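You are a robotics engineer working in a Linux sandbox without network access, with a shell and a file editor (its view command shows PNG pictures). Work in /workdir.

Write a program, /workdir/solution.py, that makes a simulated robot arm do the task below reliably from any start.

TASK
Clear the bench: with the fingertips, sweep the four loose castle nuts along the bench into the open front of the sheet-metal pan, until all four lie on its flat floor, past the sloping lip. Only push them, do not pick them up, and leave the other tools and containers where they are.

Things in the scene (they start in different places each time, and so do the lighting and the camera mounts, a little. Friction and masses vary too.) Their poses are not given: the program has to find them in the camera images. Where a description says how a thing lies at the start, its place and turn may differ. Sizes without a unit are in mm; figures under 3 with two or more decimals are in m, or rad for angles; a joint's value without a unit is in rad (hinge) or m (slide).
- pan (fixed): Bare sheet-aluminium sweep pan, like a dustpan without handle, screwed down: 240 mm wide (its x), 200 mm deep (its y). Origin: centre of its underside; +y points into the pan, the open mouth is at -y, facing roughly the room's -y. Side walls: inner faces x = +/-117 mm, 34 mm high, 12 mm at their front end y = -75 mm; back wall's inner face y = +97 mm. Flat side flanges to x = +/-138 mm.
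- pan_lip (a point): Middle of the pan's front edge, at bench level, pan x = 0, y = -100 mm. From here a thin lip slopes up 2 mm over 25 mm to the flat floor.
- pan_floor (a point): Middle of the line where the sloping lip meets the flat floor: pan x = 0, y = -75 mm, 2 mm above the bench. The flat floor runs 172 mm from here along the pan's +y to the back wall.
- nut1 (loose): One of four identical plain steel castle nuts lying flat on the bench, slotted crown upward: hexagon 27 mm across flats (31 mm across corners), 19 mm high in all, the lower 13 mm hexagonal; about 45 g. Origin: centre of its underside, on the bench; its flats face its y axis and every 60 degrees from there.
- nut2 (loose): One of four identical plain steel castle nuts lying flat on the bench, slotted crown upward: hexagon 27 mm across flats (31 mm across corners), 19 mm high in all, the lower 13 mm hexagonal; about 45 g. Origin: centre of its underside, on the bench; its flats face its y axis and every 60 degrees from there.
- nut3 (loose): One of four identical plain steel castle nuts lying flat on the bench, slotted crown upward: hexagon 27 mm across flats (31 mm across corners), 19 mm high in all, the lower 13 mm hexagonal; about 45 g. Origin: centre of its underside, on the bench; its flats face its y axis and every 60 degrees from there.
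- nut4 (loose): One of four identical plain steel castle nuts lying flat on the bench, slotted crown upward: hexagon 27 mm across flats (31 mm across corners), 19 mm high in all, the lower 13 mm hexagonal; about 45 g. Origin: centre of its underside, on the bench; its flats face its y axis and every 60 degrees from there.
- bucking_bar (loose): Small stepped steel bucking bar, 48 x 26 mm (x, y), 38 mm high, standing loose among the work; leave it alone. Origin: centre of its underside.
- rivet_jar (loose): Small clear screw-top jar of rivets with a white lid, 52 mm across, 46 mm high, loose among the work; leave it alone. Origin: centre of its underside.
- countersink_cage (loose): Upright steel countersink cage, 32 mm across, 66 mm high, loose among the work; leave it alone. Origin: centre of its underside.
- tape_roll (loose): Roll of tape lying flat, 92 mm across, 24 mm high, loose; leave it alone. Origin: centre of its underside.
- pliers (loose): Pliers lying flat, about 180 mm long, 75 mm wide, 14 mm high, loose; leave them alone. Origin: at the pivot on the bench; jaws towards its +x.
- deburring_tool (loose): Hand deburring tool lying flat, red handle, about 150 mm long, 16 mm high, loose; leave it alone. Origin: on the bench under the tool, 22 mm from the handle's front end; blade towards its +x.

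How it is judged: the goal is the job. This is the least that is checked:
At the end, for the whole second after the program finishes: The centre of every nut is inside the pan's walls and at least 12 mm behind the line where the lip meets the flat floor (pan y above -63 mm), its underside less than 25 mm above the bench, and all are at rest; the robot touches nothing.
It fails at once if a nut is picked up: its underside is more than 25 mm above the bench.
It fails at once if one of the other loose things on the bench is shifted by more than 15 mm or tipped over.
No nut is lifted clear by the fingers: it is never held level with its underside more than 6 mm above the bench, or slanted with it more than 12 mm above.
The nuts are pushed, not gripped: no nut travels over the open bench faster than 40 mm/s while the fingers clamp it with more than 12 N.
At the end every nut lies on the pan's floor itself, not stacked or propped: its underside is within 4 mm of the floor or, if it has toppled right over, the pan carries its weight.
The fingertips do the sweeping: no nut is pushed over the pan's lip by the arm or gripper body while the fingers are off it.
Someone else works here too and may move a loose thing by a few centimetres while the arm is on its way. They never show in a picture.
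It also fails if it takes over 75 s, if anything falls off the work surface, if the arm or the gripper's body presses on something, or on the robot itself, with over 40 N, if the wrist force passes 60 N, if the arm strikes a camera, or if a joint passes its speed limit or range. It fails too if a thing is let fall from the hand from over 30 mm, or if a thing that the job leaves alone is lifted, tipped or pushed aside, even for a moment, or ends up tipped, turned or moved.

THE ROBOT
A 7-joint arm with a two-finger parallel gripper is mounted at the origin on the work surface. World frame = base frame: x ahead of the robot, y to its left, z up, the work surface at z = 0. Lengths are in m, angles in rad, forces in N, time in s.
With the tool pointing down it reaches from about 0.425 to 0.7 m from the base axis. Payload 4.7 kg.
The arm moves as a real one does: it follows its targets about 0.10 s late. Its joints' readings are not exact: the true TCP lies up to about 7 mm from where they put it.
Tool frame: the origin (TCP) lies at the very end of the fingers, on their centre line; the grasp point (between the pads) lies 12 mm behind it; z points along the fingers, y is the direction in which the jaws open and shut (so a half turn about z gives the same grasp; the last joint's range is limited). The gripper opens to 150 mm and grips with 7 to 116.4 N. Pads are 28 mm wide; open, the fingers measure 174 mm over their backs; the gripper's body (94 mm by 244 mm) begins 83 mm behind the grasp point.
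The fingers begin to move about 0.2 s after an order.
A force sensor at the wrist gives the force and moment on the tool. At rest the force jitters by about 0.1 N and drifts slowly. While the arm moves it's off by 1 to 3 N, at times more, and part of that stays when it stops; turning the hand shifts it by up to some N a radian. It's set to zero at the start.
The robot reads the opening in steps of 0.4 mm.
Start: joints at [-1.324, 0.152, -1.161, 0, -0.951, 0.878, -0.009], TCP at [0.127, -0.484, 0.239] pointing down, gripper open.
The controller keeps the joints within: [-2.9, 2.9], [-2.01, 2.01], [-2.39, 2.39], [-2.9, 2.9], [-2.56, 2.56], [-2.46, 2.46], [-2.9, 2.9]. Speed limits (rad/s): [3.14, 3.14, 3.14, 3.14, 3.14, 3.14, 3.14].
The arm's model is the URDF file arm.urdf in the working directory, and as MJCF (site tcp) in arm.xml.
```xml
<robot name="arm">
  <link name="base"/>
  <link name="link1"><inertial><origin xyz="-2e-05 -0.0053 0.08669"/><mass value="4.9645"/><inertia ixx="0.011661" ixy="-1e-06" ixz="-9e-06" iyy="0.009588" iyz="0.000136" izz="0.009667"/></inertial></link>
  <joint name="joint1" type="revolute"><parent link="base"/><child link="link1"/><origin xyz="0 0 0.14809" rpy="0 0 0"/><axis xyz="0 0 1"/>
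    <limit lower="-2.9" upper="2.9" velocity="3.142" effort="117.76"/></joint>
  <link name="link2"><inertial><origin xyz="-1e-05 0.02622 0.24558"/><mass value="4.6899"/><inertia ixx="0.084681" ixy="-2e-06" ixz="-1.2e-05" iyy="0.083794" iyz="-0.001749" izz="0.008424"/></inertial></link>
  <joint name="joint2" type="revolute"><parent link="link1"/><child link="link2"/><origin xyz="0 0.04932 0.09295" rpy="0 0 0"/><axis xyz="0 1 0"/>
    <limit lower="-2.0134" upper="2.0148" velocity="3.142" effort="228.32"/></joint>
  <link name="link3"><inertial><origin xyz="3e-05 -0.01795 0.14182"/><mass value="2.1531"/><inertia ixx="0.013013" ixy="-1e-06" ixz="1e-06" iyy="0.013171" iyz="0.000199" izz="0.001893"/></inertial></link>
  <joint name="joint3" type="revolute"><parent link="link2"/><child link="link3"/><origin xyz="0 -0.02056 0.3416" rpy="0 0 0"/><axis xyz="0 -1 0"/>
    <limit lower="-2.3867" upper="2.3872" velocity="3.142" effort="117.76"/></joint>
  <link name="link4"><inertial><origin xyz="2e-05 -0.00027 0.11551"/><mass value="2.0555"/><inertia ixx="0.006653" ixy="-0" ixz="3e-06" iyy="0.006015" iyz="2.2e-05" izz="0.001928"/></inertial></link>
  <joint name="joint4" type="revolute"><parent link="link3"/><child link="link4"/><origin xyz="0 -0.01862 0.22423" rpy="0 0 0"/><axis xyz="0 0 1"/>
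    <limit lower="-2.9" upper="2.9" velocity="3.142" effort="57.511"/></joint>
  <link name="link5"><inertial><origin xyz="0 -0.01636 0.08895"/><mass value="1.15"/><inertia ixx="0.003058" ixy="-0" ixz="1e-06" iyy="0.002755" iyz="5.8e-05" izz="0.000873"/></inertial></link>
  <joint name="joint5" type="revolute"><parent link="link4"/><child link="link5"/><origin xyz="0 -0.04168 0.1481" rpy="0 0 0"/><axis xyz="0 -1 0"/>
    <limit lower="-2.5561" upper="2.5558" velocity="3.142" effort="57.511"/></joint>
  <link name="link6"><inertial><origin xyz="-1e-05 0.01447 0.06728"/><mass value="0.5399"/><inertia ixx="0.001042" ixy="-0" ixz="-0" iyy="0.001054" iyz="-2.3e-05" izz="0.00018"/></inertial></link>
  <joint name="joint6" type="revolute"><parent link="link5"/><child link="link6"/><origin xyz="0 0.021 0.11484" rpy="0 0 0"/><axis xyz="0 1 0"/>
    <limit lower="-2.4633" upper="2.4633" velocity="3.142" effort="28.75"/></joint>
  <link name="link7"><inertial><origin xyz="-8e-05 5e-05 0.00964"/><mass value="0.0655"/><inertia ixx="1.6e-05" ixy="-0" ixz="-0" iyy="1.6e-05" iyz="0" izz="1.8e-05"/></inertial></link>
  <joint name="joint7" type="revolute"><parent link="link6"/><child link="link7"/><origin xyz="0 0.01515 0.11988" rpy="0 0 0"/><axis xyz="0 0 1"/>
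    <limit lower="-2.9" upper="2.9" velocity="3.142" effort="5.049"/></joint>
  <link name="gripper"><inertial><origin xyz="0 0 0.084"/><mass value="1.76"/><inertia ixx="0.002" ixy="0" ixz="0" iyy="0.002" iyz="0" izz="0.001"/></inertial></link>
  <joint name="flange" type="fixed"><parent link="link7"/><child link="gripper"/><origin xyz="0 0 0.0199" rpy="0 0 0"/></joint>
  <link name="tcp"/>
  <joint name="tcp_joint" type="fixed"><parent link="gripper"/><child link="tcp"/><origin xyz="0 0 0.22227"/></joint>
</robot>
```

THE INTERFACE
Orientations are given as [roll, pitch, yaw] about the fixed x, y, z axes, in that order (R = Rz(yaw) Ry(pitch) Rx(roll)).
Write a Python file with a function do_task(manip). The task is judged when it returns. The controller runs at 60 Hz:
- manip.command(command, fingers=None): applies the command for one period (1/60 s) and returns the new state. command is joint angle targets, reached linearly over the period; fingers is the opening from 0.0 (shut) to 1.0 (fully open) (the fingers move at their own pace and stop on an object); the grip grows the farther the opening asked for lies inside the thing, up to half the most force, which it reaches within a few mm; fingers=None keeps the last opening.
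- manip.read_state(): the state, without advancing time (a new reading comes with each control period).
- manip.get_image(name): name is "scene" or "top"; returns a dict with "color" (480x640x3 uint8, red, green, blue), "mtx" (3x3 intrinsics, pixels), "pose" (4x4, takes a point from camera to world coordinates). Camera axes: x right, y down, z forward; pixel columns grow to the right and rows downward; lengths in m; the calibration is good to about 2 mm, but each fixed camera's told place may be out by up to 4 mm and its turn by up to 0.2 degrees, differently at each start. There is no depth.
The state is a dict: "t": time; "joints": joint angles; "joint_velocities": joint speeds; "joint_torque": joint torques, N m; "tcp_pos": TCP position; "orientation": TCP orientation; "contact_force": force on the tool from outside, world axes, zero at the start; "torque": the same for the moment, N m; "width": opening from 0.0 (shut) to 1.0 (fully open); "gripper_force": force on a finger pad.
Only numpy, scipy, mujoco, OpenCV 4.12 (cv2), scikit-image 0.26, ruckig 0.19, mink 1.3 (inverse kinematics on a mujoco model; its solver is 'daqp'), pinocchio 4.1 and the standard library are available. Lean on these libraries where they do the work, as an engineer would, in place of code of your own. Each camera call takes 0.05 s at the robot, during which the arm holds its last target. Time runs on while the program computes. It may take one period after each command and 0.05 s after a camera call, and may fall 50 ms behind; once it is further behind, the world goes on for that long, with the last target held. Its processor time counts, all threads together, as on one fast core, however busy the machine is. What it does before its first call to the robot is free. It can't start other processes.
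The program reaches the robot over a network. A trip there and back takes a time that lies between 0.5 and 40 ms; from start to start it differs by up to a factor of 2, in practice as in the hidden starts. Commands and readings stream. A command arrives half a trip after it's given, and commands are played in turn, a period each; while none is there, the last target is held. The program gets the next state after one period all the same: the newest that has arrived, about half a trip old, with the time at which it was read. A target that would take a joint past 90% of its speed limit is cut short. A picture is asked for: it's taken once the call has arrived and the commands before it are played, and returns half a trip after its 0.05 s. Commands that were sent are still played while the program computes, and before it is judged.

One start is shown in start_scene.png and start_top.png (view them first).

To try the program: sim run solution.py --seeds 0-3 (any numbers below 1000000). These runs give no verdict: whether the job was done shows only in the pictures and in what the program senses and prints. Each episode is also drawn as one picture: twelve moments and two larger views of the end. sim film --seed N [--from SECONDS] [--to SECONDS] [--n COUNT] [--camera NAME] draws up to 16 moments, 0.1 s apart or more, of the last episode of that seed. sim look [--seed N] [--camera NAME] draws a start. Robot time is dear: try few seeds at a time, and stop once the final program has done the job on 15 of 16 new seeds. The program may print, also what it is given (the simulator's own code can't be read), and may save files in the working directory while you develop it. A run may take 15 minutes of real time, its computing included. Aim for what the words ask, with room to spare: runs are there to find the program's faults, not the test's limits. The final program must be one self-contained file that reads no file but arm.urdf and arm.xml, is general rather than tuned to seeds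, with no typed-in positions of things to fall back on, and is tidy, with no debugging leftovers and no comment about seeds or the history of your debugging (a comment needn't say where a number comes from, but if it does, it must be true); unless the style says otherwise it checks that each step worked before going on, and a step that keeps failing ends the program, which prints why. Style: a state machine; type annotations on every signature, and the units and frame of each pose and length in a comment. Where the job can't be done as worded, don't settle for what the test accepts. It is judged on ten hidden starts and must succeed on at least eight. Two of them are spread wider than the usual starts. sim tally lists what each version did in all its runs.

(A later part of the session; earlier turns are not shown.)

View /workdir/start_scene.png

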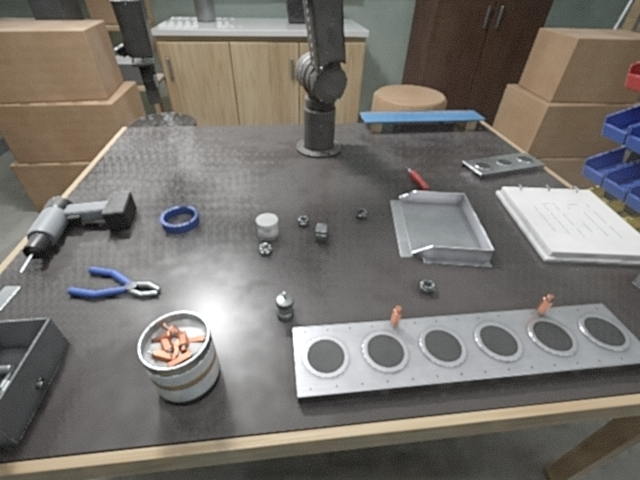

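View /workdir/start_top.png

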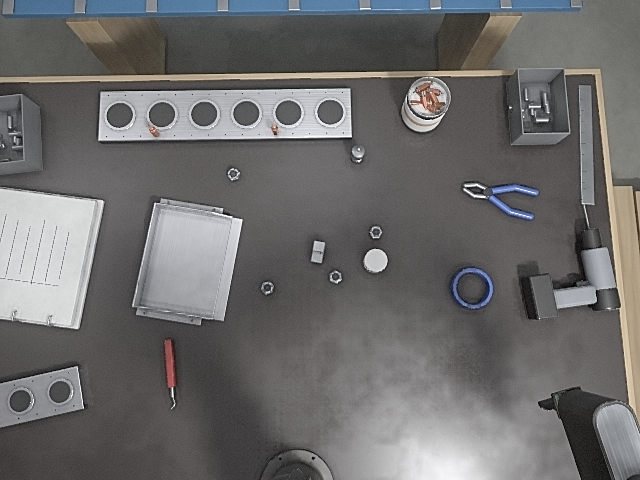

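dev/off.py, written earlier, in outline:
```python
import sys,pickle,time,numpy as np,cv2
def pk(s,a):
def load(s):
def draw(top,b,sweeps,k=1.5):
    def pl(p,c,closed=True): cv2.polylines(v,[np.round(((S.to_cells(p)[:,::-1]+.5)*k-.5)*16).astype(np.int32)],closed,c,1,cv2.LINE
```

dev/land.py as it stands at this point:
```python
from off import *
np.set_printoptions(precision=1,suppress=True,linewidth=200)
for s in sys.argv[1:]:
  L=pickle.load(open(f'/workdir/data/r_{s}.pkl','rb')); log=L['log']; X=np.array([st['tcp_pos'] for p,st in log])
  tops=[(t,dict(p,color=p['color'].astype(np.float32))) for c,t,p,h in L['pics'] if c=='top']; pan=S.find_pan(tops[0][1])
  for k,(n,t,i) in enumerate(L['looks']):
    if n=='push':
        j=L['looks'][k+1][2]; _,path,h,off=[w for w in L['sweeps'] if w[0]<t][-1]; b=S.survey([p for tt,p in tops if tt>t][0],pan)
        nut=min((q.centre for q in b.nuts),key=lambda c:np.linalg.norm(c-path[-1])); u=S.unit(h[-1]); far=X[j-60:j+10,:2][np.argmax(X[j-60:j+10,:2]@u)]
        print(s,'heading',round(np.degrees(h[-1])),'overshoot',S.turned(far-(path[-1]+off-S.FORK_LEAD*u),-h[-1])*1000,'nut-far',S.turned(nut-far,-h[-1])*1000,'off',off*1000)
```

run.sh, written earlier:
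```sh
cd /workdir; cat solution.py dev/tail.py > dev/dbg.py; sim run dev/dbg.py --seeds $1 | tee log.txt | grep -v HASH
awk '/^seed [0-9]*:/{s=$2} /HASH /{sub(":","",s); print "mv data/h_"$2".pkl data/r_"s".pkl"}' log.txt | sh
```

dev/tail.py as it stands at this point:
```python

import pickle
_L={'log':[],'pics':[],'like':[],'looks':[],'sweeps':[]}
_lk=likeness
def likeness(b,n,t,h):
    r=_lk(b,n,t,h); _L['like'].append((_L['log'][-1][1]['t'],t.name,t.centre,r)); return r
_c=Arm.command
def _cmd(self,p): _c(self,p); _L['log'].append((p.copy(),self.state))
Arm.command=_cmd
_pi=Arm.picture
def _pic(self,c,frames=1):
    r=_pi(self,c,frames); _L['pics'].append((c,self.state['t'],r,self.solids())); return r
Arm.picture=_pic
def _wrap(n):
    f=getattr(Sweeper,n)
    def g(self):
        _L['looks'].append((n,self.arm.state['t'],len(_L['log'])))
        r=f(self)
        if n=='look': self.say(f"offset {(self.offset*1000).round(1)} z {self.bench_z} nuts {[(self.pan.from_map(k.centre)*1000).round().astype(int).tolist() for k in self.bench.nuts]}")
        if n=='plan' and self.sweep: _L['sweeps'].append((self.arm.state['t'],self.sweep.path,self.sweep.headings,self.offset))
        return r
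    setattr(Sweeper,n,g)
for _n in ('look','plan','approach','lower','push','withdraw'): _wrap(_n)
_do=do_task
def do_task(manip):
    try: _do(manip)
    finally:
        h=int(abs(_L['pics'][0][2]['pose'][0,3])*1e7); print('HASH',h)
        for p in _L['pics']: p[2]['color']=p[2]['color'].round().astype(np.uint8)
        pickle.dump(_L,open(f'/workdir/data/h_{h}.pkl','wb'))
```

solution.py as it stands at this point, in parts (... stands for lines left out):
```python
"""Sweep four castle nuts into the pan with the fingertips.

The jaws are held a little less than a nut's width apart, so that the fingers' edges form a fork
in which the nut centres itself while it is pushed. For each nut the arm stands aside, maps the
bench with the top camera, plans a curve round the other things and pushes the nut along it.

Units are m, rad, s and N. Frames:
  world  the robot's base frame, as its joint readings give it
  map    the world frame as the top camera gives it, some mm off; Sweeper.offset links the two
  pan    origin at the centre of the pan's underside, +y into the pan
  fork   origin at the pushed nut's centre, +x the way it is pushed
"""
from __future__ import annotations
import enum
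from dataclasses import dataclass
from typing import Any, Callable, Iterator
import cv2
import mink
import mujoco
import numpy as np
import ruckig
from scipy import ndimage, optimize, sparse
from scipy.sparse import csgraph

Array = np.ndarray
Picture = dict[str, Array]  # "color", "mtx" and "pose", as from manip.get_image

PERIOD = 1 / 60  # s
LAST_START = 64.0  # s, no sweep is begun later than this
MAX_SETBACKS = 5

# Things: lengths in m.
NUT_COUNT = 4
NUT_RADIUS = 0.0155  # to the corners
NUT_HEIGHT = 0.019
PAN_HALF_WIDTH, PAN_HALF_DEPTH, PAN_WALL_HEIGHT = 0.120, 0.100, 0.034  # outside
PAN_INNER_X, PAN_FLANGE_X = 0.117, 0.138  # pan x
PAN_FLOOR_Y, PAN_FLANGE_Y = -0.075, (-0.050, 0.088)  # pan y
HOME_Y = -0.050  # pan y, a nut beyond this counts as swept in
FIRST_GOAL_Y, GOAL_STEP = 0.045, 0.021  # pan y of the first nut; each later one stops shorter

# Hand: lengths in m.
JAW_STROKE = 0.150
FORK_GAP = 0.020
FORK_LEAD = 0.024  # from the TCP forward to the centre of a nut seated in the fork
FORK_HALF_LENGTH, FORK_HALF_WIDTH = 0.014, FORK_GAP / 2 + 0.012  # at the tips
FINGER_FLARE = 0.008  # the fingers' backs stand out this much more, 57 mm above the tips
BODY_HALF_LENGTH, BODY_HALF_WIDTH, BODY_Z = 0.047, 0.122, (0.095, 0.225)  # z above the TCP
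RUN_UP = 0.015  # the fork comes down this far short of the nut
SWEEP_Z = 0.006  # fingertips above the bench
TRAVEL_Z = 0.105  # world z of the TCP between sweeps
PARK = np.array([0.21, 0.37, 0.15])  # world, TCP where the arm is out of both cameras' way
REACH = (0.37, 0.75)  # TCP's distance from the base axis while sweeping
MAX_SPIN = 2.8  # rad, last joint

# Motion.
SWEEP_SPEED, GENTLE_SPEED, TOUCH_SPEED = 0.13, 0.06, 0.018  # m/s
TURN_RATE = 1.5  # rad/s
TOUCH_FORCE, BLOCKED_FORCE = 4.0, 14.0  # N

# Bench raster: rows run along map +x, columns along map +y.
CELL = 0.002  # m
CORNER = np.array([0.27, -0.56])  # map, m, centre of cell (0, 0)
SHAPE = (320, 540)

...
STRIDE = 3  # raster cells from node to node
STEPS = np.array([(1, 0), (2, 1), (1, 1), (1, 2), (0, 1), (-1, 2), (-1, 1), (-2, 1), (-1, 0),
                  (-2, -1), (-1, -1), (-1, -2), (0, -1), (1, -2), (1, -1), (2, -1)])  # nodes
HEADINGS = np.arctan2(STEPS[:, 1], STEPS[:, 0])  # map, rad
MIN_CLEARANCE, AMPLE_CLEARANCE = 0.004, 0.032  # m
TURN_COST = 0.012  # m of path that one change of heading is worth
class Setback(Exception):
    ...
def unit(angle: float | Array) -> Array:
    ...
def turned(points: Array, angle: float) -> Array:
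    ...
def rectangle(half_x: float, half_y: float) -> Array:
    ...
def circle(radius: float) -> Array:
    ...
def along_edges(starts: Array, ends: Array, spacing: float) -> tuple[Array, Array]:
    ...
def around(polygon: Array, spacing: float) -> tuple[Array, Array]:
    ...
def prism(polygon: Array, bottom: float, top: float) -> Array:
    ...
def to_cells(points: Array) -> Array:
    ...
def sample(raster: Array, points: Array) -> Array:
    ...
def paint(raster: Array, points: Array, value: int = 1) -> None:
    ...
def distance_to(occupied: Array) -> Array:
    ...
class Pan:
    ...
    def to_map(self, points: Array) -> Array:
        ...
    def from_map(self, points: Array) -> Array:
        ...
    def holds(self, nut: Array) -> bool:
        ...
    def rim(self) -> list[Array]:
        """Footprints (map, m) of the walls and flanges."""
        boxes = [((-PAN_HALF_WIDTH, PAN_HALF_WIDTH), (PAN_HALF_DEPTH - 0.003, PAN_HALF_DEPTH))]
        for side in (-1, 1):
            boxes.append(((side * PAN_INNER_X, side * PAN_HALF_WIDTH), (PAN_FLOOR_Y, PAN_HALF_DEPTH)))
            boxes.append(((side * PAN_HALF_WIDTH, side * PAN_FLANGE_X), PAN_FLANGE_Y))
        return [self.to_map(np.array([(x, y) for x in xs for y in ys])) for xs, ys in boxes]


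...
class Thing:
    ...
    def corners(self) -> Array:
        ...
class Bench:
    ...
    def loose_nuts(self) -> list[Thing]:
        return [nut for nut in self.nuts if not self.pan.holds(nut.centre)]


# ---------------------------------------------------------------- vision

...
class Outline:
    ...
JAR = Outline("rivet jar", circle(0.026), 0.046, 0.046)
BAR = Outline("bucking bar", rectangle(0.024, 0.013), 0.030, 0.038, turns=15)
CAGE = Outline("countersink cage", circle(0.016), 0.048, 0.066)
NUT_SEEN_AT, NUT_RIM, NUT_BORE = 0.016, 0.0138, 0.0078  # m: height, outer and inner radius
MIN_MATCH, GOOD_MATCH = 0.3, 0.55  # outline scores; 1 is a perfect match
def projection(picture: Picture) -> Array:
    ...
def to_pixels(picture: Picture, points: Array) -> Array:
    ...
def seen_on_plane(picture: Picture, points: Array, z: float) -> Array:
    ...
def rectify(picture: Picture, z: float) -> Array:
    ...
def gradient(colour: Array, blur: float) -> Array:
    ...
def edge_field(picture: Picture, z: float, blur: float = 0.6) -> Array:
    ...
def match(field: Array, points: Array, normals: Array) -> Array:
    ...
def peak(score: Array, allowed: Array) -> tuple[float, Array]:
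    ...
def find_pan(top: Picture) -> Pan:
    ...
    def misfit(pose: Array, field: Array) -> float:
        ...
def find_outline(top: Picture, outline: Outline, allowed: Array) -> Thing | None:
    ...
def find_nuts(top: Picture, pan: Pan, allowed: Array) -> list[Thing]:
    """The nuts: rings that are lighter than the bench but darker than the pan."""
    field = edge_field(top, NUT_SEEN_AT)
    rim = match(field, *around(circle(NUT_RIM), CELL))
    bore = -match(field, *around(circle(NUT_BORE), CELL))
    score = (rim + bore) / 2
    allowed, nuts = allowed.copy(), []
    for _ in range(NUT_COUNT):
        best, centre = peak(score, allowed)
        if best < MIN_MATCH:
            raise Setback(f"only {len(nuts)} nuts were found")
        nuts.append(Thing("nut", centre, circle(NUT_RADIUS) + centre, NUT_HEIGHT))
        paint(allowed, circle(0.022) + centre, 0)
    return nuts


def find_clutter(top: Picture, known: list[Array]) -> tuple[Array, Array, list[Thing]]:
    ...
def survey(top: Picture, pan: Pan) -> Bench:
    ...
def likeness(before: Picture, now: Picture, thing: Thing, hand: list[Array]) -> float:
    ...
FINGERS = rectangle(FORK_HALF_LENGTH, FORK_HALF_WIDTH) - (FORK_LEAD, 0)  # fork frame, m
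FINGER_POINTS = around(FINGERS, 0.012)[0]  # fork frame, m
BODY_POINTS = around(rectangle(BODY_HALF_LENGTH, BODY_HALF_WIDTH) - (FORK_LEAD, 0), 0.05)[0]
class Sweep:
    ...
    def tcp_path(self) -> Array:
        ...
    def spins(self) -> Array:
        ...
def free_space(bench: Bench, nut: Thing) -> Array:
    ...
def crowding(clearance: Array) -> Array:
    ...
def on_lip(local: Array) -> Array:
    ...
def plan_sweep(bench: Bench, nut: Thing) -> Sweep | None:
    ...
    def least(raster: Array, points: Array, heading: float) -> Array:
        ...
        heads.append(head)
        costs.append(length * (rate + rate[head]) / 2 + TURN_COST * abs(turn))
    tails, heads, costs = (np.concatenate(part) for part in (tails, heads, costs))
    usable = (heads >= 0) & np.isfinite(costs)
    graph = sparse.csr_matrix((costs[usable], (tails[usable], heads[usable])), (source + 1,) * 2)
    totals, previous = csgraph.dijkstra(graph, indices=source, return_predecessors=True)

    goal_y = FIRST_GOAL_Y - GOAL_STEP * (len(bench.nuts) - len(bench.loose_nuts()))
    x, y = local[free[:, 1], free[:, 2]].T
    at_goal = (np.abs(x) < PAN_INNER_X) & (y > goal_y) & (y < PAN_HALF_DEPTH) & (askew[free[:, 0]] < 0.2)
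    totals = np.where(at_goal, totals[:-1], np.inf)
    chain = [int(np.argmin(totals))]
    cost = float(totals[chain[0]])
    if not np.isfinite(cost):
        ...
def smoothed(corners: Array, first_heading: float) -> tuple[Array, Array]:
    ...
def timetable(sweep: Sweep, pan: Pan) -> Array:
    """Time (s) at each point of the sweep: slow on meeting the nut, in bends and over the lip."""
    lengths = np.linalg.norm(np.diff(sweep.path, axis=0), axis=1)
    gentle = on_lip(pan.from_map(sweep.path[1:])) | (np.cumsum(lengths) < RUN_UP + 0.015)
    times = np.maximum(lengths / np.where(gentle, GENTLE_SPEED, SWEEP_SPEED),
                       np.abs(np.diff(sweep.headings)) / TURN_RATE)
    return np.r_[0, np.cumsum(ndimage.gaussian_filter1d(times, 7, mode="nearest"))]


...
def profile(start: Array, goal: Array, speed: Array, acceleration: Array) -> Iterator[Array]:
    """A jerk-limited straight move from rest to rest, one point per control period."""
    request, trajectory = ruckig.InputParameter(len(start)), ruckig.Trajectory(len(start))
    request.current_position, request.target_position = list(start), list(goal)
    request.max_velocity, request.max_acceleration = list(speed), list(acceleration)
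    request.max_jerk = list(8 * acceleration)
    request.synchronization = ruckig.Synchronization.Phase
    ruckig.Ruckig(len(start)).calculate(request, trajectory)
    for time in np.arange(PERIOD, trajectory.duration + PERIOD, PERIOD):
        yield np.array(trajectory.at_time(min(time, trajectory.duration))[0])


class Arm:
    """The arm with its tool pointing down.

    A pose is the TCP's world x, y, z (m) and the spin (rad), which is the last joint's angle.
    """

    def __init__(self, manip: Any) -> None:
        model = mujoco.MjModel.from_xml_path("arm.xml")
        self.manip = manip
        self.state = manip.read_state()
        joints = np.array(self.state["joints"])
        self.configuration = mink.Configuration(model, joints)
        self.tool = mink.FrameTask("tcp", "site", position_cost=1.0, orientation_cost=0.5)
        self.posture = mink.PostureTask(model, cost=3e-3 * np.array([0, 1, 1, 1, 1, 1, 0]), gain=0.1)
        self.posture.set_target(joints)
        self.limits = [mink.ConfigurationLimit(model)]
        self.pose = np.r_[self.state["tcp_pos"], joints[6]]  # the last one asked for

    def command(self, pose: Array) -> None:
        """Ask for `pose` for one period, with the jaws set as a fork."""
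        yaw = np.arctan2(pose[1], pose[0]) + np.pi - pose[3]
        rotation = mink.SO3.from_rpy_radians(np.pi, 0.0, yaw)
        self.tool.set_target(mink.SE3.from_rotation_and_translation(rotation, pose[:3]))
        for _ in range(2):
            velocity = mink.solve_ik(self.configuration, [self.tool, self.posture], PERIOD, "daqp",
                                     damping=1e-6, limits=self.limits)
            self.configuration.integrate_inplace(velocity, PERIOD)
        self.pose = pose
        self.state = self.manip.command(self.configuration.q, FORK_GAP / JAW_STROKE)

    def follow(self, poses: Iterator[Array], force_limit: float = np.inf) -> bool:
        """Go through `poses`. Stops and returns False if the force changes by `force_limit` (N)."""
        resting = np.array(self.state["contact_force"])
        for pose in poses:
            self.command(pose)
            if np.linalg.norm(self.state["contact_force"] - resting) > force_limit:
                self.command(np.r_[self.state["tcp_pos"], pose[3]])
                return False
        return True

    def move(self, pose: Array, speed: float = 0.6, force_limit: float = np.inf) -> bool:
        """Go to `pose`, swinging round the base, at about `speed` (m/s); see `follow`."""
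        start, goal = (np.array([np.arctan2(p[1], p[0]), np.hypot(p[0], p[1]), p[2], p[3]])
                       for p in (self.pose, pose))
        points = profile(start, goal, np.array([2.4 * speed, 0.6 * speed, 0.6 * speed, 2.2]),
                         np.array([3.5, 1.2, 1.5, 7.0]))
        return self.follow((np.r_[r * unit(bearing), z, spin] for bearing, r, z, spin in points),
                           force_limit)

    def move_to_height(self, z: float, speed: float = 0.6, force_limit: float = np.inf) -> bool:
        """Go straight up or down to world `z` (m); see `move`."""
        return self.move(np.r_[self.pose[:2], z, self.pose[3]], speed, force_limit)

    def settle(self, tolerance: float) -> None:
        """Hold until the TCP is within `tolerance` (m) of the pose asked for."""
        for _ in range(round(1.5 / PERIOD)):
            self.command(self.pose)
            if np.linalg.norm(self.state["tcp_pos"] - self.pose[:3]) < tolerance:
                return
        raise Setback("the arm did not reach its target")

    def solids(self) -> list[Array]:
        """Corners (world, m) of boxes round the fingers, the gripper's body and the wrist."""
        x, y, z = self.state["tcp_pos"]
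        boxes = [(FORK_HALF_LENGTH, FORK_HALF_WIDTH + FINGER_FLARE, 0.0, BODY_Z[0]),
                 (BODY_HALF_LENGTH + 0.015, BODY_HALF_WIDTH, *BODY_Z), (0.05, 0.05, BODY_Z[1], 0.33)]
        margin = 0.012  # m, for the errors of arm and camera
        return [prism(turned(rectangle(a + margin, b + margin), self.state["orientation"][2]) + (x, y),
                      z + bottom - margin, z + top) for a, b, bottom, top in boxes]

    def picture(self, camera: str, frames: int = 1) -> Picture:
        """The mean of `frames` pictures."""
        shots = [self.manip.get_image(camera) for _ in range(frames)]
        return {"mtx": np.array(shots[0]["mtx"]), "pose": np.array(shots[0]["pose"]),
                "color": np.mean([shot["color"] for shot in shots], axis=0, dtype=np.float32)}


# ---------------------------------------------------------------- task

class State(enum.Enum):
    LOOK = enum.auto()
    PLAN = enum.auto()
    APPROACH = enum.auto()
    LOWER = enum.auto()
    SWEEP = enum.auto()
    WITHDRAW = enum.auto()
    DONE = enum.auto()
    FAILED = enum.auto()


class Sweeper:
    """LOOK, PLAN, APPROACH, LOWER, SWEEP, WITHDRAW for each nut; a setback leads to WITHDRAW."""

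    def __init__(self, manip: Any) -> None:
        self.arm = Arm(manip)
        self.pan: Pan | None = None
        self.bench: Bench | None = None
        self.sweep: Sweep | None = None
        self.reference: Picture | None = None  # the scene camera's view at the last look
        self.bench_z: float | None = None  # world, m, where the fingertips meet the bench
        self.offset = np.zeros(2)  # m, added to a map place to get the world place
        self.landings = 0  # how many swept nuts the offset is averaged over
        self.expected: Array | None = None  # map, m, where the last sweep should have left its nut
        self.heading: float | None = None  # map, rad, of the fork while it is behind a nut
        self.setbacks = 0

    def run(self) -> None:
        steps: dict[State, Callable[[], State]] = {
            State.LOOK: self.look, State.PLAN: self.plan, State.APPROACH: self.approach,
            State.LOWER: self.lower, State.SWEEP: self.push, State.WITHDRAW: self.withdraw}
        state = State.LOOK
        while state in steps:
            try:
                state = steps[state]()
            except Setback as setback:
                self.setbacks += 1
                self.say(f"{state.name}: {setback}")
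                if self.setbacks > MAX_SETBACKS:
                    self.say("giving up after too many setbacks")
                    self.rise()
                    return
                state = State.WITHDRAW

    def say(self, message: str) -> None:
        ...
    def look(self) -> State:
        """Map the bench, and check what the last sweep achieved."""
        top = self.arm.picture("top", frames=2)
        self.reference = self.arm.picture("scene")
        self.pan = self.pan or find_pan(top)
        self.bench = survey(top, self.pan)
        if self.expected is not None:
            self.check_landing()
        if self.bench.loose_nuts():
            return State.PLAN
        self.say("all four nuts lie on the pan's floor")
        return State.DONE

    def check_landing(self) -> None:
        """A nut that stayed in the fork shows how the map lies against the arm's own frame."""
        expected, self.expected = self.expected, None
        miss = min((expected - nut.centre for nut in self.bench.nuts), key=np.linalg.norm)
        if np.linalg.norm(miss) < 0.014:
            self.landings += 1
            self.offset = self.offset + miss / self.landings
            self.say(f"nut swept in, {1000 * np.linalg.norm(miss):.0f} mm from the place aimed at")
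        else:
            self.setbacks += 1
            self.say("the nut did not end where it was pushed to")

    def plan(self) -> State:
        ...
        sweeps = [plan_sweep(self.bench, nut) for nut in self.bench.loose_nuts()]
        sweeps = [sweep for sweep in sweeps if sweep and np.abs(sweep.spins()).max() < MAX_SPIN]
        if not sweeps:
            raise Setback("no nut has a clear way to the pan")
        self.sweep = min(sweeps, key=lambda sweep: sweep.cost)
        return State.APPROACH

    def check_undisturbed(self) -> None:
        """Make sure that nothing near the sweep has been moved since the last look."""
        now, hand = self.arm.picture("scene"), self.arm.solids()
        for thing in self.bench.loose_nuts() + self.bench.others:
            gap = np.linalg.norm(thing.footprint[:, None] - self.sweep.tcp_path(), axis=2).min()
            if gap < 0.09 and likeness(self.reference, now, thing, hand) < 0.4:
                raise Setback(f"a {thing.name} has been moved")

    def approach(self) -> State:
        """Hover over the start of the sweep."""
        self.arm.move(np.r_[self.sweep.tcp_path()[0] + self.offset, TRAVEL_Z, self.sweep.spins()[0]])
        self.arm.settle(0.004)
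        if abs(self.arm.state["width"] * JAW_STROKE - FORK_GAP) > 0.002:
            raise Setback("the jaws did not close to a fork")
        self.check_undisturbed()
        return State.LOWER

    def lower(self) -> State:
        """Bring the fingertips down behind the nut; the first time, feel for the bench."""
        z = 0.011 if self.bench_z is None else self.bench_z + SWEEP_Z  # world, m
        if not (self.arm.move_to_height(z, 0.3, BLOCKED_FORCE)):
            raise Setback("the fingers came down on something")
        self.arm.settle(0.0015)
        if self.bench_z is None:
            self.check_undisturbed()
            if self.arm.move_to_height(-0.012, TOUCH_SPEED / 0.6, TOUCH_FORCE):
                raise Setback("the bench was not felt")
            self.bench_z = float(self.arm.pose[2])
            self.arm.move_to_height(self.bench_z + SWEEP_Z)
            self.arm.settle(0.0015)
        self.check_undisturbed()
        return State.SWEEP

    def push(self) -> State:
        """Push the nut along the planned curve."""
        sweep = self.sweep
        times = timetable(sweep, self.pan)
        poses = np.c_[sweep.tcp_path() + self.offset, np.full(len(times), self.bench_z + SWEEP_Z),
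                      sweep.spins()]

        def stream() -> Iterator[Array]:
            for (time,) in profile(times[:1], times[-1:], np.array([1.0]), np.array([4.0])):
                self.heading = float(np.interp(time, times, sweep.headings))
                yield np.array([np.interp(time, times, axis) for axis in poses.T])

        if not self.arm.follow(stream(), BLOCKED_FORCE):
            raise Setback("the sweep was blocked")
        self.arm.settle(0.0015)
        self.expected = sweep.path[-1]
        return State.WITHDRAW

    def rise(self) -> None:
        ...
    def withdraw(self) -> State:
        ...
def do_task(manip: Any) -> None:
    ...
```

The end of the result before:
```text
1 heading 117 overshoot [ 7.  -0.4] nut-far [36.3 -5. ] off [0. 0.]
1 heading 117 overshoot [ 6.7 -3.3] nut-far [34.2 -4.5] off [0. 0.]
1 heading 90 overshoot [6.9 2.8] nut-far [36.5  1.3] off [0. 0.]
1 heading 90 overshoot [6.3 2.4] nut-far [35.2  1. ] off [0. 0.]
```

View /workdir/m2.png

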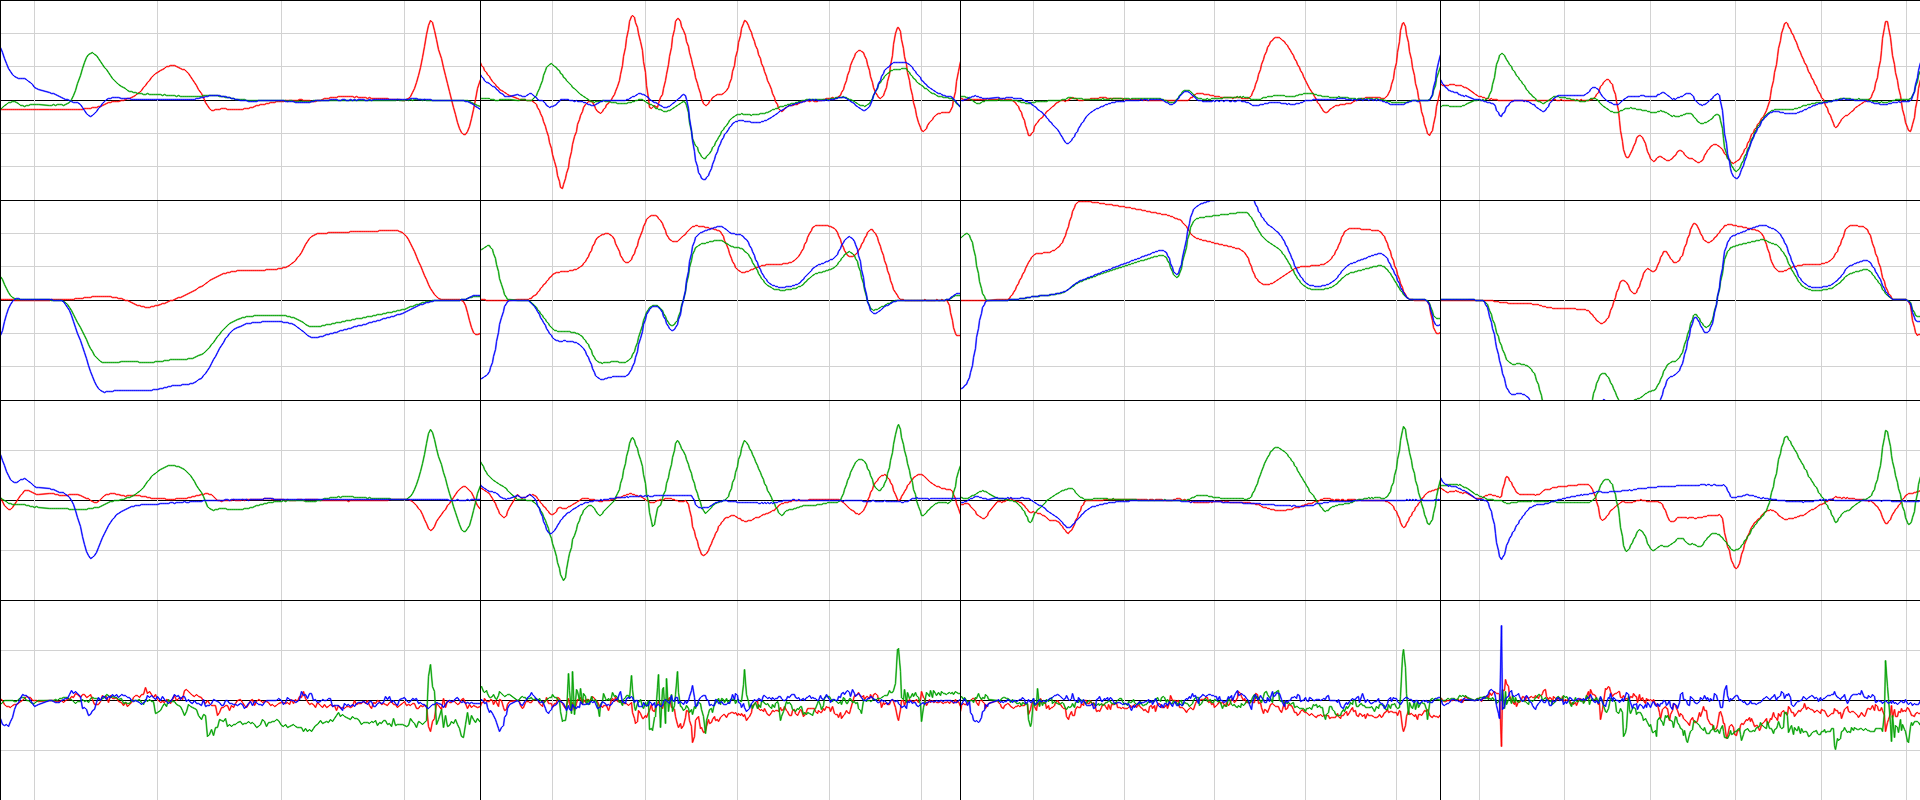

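```bash
cd /workdir; cat > dev/he.py <<'E'
from off import *
o=[]
for s in sys.argv[1:]:
  L=pickle.load(open(f'/workdir/data/r_{s}.pkl','rb')); log=L['log']
  for n,t,i in L['looks']:
    if n=='push':
        c,tt,p,h=[q for q in L['pics'] if q[0]=='scene' and q[1]<=t][-1]; st=log[i-1][1]; _,path,hd,off=[w for w in L['sweeps'] if w[0]<t][-1]
        u=S.to_pixels(p,st['tcp_pos'][None])[0]; k=8; M=np.array([[k,0,240-k*u[0]],[0,k,280-k*u[1]]])
        a=cv2.warpAffine(p['color'][:,:,::-1],M,(480,400),flags=cv2.INTER_CUBIC); a=(255*(a/255.)**.6).astype(np.uint8)
        def pl(P,z,col): cv2.polylines(a,[((S.to_pixels(p,np.c_[P,np.full(len(P),z)])-u)*k+(240,280)).astype(np.int32)],True,col,1,cv2.LINE_AA)
        for sg in (-1,1): pl(S.turned(S.rectangle(.014,.006)+(0,sg*.016),st['orientation'][2])+st['tcp_pos'][:2],st['tcp_pos'][2],(0,0,255))
        pl(S.circle(.012)+path[15],.019,(0,255,255)); o.append(a)
o=(o+[o[0]*0]*3)[:(len(o)+3)//4*4]
cv2.imwrite('/workdir/m2.png',np.vstack([np.hstack(o[i:i+4]) for i in range(0,len(o),4)]))
E
python3 dev/he.py 1
```

View /workdir/m2.png

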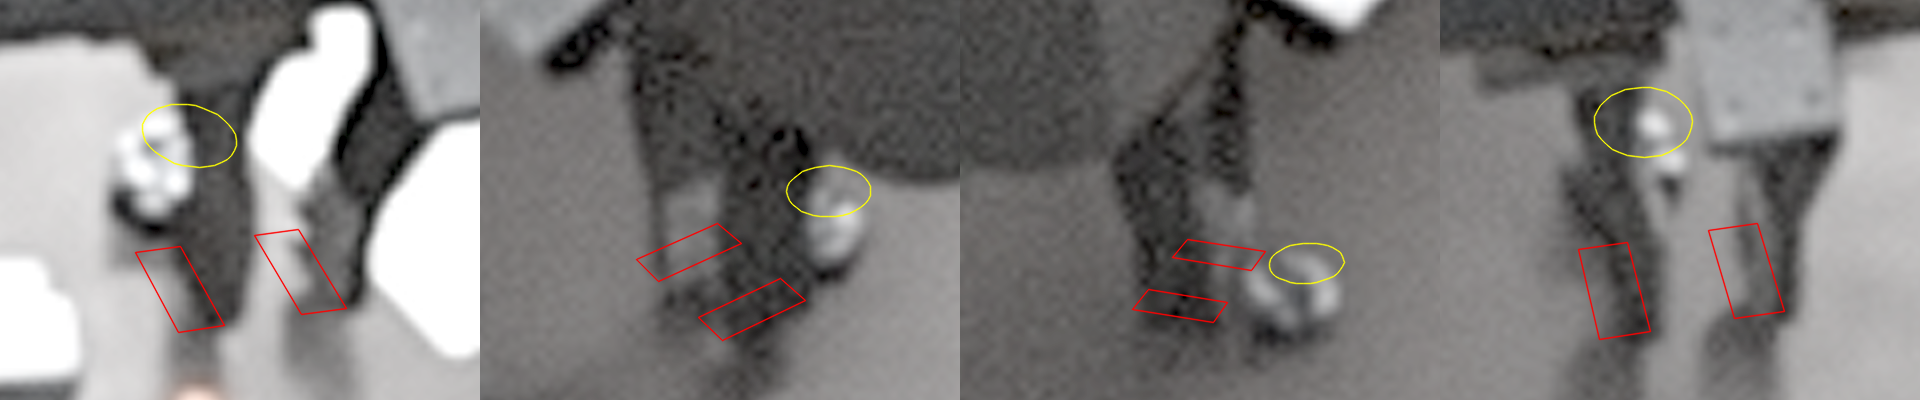

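```bash
cd /workdir; python3 - <<'E'
s=open('solution.py').read()
def rep(a,b):
    global s
    assert s.count(a)==1,a
    s=s.replace(a,b)
def between(a,b,new):
    global s
    i=s.index(a); j=s.index(b,i); s=s[:i]+new+s[j:]
rep('''in which the nut centres itself while it is pushed. For each nut the arm stands aside, maps the
bench with the top camera, plans a curve round the other things and pushes the nut along it.
''','''in which the nut centres itself while it is pushed. The arm first feels the pan's floor and two of
its walls, to learn how the top camera's map lies against its own joint readings. Then, for each
nut, it maps the bench, plans a curve round the other things and pushes the nut along it.
''')
rep('''LAST_START = 64.0  # s, no sweep is begun later than this
''','''TIME_LIMIT, SWEEP_OVERHEAD = 75.0, 6.5  # s; the second is for getting to a nut and away again
''')
rep('''PAN_INNER_X, PAN_FLANGE_X = 0.117, 0.138  # pan x
PAN_FLOOR_Y, PAN_FLANGE_Y = -0.075, (-0.050, 0.088)  # pan y
''','''PAN_INNER_X, PAN_FLANGE_X = 0.117, 0.138  # pan x
PAN_FLOOR_Y, PAN_BACK_Y, PAN_FLANGE_Y = -0.075, 0.097, (-0.050, 0.088)  # pan y
PAN_FLOOR_Z = 0.002  # above the bench
''')
rep("(PAN_HALF_DEPTH - 0.003, PAN_HALF_DEPTH)","(PAN_BACK_Y, PAN_HALF_DEPTH)")
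rep("SWEEP_Z = 0.006  # fingertips above the bench","SWEEP_Z = 0.007  # fingertips above the bench\nSTART_LIFT = 0.003  # more at first, as the arm dips when it sets off\nSTANDOFF = 0.020  # feeling for a surface starts this far from where the map has it")
rep('''SWEEP_SPEED, GENTLE_SPEED, TOUCH_SPEED = 0.13, 0.06, 0.018  # m/s''','''SWEEP_SPEED, GENTLE_SPEED, TOUCH_SPEED = 0.12, 0.06, 0.022  # m/s''')
rep("TOUCH_FORCE, BLOCKED_FORCE = 4.0, 14.0  # N","TOUCH_FORCE, BLOCKED_FORCE = 3.5, 16.0  # N")
rep('''slow on meeting the nut, in bends and over the lip."""''','''slow at both ends, in bends and over the lip."""''')
rep('''    gentle = on_lip(pan.from_map(sweep.path[1:])) | (np.cumsum(lengths) < RUN_UP + 0.015)
''','''    covered = np.cumsum(lengths)
    gentle = (on_lip(pan.from_map(sweep.path[1:])) | (covered < RUN_UP + 0.015)
              | (covered > covered[-1] - 0.025))
''')
rep('''    def settle(self''','''    def feel(self, direction: Array) -> Array:
        """Creep along the unit vector `direction` (world) until something resists, then go back.

        Returns where the TCP was (world, m) when the touch began.
        """
        start, resting = self.pose, np.array(self.state["contact_force"])
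        touches = []
        while len(touches) < 4:
            if np.linalg.norm(self.pose - start) > 2 * STANDOFF:
                self.move(start)
                raise Setback("nothing was felt where the pan should be")
            self.command(self.pose if touches else self.pose + np.r_[TOUCH_SPEED * PERIOD * direction, 0])
            resisted = (resting - self.state["contact_force"]) @ direction > TOUCH_FORCE
            touches = [*touches, np.array(self.state["tcp_pos"])] if resisted else []
        self.move(start)
        self.settle(0.003)
        return touches[0]

    def settle(self''')
rep('''    LOOK = enum.auto()
''','''    LOOK = enum.auto()
    CALIBRATE = enum.auto()
''')
rep('''    """LOOK, PLAN, APPROACH, LOWER, SWEEP, WITHDRAW for each nut; a setback leads to WITHDRAW."""''','''    """LOOK, (CALIBRATE once,) PLAN, APPROACH, LOWER, SWEEP, WITHDRAW, and again for the next nut.

    A setback in any state leads to WITHDRAW and a fresh look.
    """''')
between("        self.bench_z: float | None","        self.heading: float","""        self.offset: Array | None = None  # m, added to a map place (3-D) to get the world place
        self.expected = 0  # how many nuts should be in the pan at the next look
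""")
rep('''            State.LOOK: self.look, State.PLAN: self.plan, State.APPROACH: self.approach,
            State.LOWER: self.lower, State.SWEEP: self.push, State.WITHDRAW: self.withdraw}''','''            State.LOOK: self.look, State.CALIBRATE: self.calibrate, State.PLAN: self.plan,
            State.APPROACH: self.approach, State.LOWER: self.lower, State.SWEEP: self.push,
            State.WITHDRAW: self.withdraw}''')
between("                self.setbacks += 1\n                self.say(f\"{state.name}","    def say(",'''                state = State.WITHDRAW if self.tolerate(f"{state.name}: {setback}") else State.FAILED
        self.rise()

    def tolerate(self, reason: str) -> bool:
        """Count and report a setback; False once there have been too many to go on."""
        self.setbacks += 1
        self.say(reason if self.setbacks <= MAX_SETBACKS else f"{reason}; giving up")
        return self.setbacks <= MAX_SETBACKS

''')
between("        if self.expected is not None:","    def check_undisturbed",'''        expected, self.expected = self.expected, self.bench.swept()
        self.say(f"{self.bench.swept()} of {NUT_COUNT} nuts lie on the pan's floor")
        if self.bench.swept() == NUT_COUNT:
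            return State.DONE
        if not self.bench.loose_nuts():
            raise Setback("the missing nuts cannot be seen")
        if self.bench.swept() < expected and not self.tolerate("the nut did not arrive in the pan"):
            return State.FAILED
        return State.CALIBRATE if self.offset is None else State.PLAN

    def calibrate(self) -> State:
        """Touch the pan's floor, back wall and near side wall, and compare with the map."""
        reach = np.array([PAN_INNER_X - FORK_HALF_WIDTH, PAN_BACK_Y - FORK_HALF_LENGTH])  # pan, m
        place = self.pan.to_map((reach - STANDOFF) * (-1, 1))  # map, m
        spin = np.arctan2(place[1], place[0]) - self.pan.yaw + np.pi / 2
        self.arm.move(np.r_[place, TRAVEL_Z, spin])
        self.arm.settle(0.004)
        self.descend(PAN_FLOOR_Z + 0.7 * STANDOFF)
        offset = np.r_[0, 0, self.arm.feel(np.array([0, 0, -1.0]))[2] - PAN_FLOOR_Z]
        for angle in (np.pi / 2, np.pi):
            direction = np.r_[unit(self.pan.yaw + angle), 0]
            gap = (self.arm.feel(direction) - np.r_[place, 0]) @ direction
            offset += (gap - STANDOFF) * direction
        if np.linalg.norm(offset) > STANDOFF:
            raise Setback("the pan was not felt where it was seen")
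        self.offset = offset
        self.rise()
        return State.PLAN

    def plan(self) -> State:
        """Choose the nut that is easiest to sweep."""
        sweeps = [plan_sweep(self.bench, nut) for nut in self.bench.loose_nuts()]
        sweeps = [sweep for sweep in sweeps if sweep and np.abs(sweep.spins()).max() < MAX_SPIN]
        if not sweeps:
            raise Setback("no nut has a clear way to the pan")
        self.sweep = min(sweeps, key=lambda sweep: sweep.cost)
        if self.arm.state["t"] + timetable(self.sweep, self.pan)[-1] + SWEEP_OVERHEAD > TIME_LIMIT:
            self.say("no time is left for another sweep; giving up")
            return State.FAILED
        return State.APPROACH

''')
rep("self.arm.move(np.r_[self.sweep.tcp_path()[0] + self.offset, TRAVEL_Z, self.sweep.spins()[0]])","place = self.sweep.tcp_path()[0] + self.offset[:2]  # world, m\n        self.arm.move(np.r_[place, TRAVEL_Z, self.sweep.spins()[0]])")
between("    def lower(self)","        def stream",'''    def descend(self, z: float) -> None:
        """Go straight down to world `z` (m) without meeting anything."""
        if not self.arm.move_to_height(z, 0.3, BLOCKED_FORCE):
            raise Setback("the fingers came down on something")
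        self.arm.settle(0.002)

    def lower(self) -> State:
        """Bring the fingertips down behind the nut."""
        self.descend(self.offset[2] + SWEEP_Z + START_LIFT)
        self.check_undisturbed()
        return State.SWEEP

    def push(self) -> State:
        """Push the nut along the planned curve."""
        sweep = self.sweep
        times = timetable(sweep, self.pan)
        heights = SWEEP_Z + np.interp(times, (0.2, 0.6), (START_LIFT, 0.0))  # map, m
        poses = np.c_[np.c_[sweep.tcp_path(), heights] + self.offset, sweep.spins()]  # world

''')
rep("np.array([1.0]), np.array([4.0])","np.array([1.0]), np.array([2.5])")
rep("        self.expected = sweep.path[-1]\n","        self.expected += 1\n")
rep('''if not self.pan.holds(nut.centre)]
''','''if not self.pan.holds(nut.centre)]

    def swept(self) -> int:
        return len(self.nuts) - len(self.loose_nuts())
''')
rep("GOAL_STEP * (len(bench.nuts) - len(bench.loose_nuts()))","GOAL_STEP * bench.swept()")
rep('''            raise Setback(f"only {len(nuts)} nuts were found")''','''            break''')
open('solution.py','w').write(s)
t=open('dev/tail.py').read()
t=t.replace('''self.say(f"offset {(self.offset*1000).round(1)} z {self.bench_z} nuts {[(self.pan.from_map(k.centre)*1000).round().astype(int).tolist() for k in self.bench.nuts]}")''','''_L.setdefault('b',[]).append([(k.name,k.centre) for k in self.bench.nuts+self.bench.others])
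        if n=='calibrate': self.say(f"offset {(self.offset*1000).round(1)}")''').replace("self.sweep.headings,self.offset)","self.sweep.headings,self.offset[:2])").replace("('look','plan'","('look','calibrate','plan'")
open('dev/tail.py','w').write(t)
E
cat > dev/p7.py <<'E'
from off import *
S.NUT_COUNT=6; S.MIN_MATCH=0
for s in range(30):
    top=load(s); scores.clear(); cells = S.CORNER + S.CELL * np.moveaxis(np.indices(S.SHAPE), 0, -1)
    n=S.find_nuts(top,None,(np.linalg.norm(cells,axis=2)<.82).astype(np.uint8)); print(s,np.round(scores[3:],2),n[4].centre.round(2),end=' | ')
E
python3 dev/p7.py; echo; sh dev/run.sh 1-3; python3 dev/land.py 1 2 3
```

```text
0 [0.81 0.51 0.49] [ 0.73 -0.03] | 1 [0.8  0.51 0.44] [0.75 0.03] | 2 [0.79 0.62 0.47] [ 0.61 -0.12] | 3 [0.79 0.6  0.46] [ 0.59 -0.17] | 4 [0.76 0.46 0.46] [ 0.63 -0.41] | 5 [0.78 0.54 0.47] [0.54 0.03] | 6 [0.79 0.51 0.5 ] [ 0.63 -0.41] | 7 [0.83 0.66 0.49] [0.57 0.  ] | 8 [0.85 0.48 0.44] [ 0.6  -0.36] | 9 [0.82 0.58 0.49] [ 0.57 -0.16] | 10 [0.8  0.58 0.48] [ 0.52 -0.03] | 11 [0.79 0.63 0.47] [ 0.5  -0.07] | 12 [0.85 0.54 0.52] [ 0.63 -0.46] | 13 [0.81 0.62 0.47] [ 0.55 -0.17] | 14 [0.83 0.62 0.5 ] [ 0.54 -0.02] | 15 [0.8  0.5  0.46] [0.55 0.01] | 16 [0.82 0.61 0.47] [ 0.56 -0.01] | 17 [0.73 0.58 0.5 ] [ 0.54 -0.02] | 18 [0.79 0.52 0.5 ] [0.6 0. ] | 19 [0.77 0.62 0.44] [0.51 0.01] | 20 [0.81 0.49 0.46] [ 0.77 -0.17] | 21 [0.74 0.48 0.47] [ 0.75 -0.12] | 22 [0.81 0.66 0.49] [ 0.53 -0.04] | 23 [0.76 0.59 0.48] [ 0.54 -0.05] | 24 [0.78 0.6  0.47] [ 0.59 -0.03] | 25 [0.81 0.64 0.46] [ 0.57 -0.16] | 26 [0.8  0.55 0.5 ] [ 0.5  -0.04] | 27 [0.83 0.66 0.47] [ 0.76 -0.17] | 28 [0.82 0.64 0.49] [ 0.61 -0.3 ] | 29 [0.81 0.56 0.48] [ 0.73 -0.09] | 
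seed 1: ran (52.05 s, 3.72 s of it while the program computed)
  peaks (forces smoothed over 0.04 s; joint_speed as a share of its limit): {'wrist_N': 15.58, 'joint_speed': 0.71}
  printed:
    [  0.0 s] 0 of 4 nuts lie on the pan's floor
    [  8.8 s] offset [  1.5 -12.5  -1. ]
    [ 16.9 s] 0 of 4 nuts lie on the pan's floor
    [ 16.9 s] the nut did not arrive in the pan
    [ 27.0 s] 2 of 4 nuts lie on the pan's floor
    [ 37.2 s] 2 of 4 nuts lie on the pan's floor
    [ 37.2 s] the nut did not arrive in the pan
    [ 48.4 s] 3 of 4 nuts lie on the pan's floor
    [ 48.4 s] PLAN: no nut has a clear way to the pan
    [ 49.0 s] 3 of 4 nuts lie on the pan's floor
    [ 49.0 s] PLAN: no nut has a clear way to the pan
    [ 49.5 s] 3 of 4 nuts lie on the pan's floor
    [ 49.5 s] PLAN: no nut has a clear way to the pan
    [ 50.1 s] 3 of 4 nuts lie on the pan's floor
    [ 50.1 s] PLAN: no nut has a clear way to the pan; giving up
seed 2: ran (63.79 s, 3.99 s of it while the program computed)
  peaks (forces smoothed over 0.04 s; joint_speed as a share of its limit): {'wrist_N': 14.8, 'joint_speed': 0.76}; upsets: ['nut1 was moved 19 mm at 1.8 s']
  printed:
    [  0.0 s] 0 of 4 nuts lie on the pan's floor
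    [  9.3 s] offset [-8.  -7.7 -1.1]
    [ 18.1 s] 0 of 4 nuts lie on the pan's floor
    [ 18.1 s] the nut did not arrive in the pan
    [ 28.4 s] 1 of 4 nuts lie on the pan's floor
    [ 38.7 s] 2 of 4 nuts lie on the pan's floor
    [ 50.2 s] 2 of 4 nuts lie on the pan's floor
    [ 50.2 s] the nut did not arrive in the pan
    [ 60.3 s] 3 of 4 nuts lie on the pan's floor
    [ 60.3 s] PLAN: no nut has a clear way to the pan
    [ 60.9 s] 3 of 4 nuts lie on the pan's floor
    [ 60.9 s] PLAN: no nut has a clear way to the pan
    [ 61.4 s] 3 of 4 nuts lie on the pan's floor
    [ 61.4 s] PLAN: no nut has a clear way to the pan
    [ 61.9 s] 3 of 4 nuts lie on the pan's floor
    [ 61.9 s] PLAN: no nut has a clear way to the pan; giving up
seed 3: ran (63.49 s, 3.91 s of it while the program computed)
  peaks (forces smoothed over 0.04 s; joint_speed as a share of its limit): {'wrist_N': 14.86, 'joint_speed': 0.72}; upsets: ['nut1 was moved 25 mm at 1.4 s']
  printed:
    [  0.0 s] 0 of 4 nuts lie on the pan's floor
    [  9.3 s] offset [-2.5 -4.8 -1.1]
    [ 18.1 s] 0 of 4 nuts lie on the pan's floor
    [ 18.1 s] the nut did not arrive in the pan
    [ 27.6 s] 1 of 4 nuts lie on the pan's floor
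    [ 37.6 s] 1 of 4 nuts lie on the pan's floor
    [ 37.6 s] the nut did not arrive in the pan
    [ 48.4 s] 1 of 4 nuts lie on the pan's floor
    [ 48.4 s] the nut did not arrive in the pan
    [ 60.4 s] 2 of 4 nuts lie on the pan's floor
    [ 60.4 s] PLAN: no nut has a clear way to the pan
    [ 60.9 s] 2 of 4 nuts lie on the pan's floor
    [ 60.9 s] PLAN: no nut has a clear way to the pan
    [ 61.5 s] 2 of 4 nuts lie on the pan's floor
    [ 61.5 s] PLAN: no nut has a clear way to the pan; giving up
seed 1 drawn, picture: /workdir/pics/film_38_1.png
seed 2 drawn, picture: /workdir/pics/film_38_2.png
seed 3 drawn, picture: /workdir/pics/film_38_3.png
3 run
1 heading 117 overshoot [-0.3  0. ] nut-far [-257.5  -70.5] off [  1.5 -12.5]
1 heading 90 overshoot [0.  0.1] nut-far [35.2  0.6] off [  1.5 -12.5]
1 heading 90 overshoot [2.  0.8] nut-far [80.9  1.4] off [  1.5 -12.5]
1 heading 90 overshoot [-0.5 -0. ] nut-far [34.2 -0.4] off [  1.5 -12.5]
2 heading 90 overshoot [0.2 0.2] nut-far [-229.4 -189.5] off [-8.  -7.7]
2 heading 90 overshoot [0.  0.1] nut-far [56.2  3.6] off [-8.  -7.7]
2 heading 63 overshoot [0.5 0.7] nut-far [47.4 23.8] off [-8.  -7.7]
2 heading 63 overshoot [0.4 0.5] nut-far [64.2 47.4] off [-8.  -7.7]
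2 heading 90 overshoot [0.2 0.1] nut-far [30. -8.] off [-8.  -7.7]
3 heading 90 overshoot [-0.1  0. ] nut-far [-245.   -98.4] off [-2.5 -4.8]
3 heading 90 overshoot [-0.2 -0. ] nut-far [29.9 25.4] off [-2.5 -4.8]
3 heading 90 overshoot [-0.2  0. ] nut-far [ 47.2 104.1] off [-2.5 -4.8]
3 heading 90 overshoot [0.8 0.6] nut-far [44.3 94.6] off [-2.5 -4.8]
3 heading 90 overshoot [-0.  0.] nut-far [28.1 -5.3] off [-2.5 -4.8]
```

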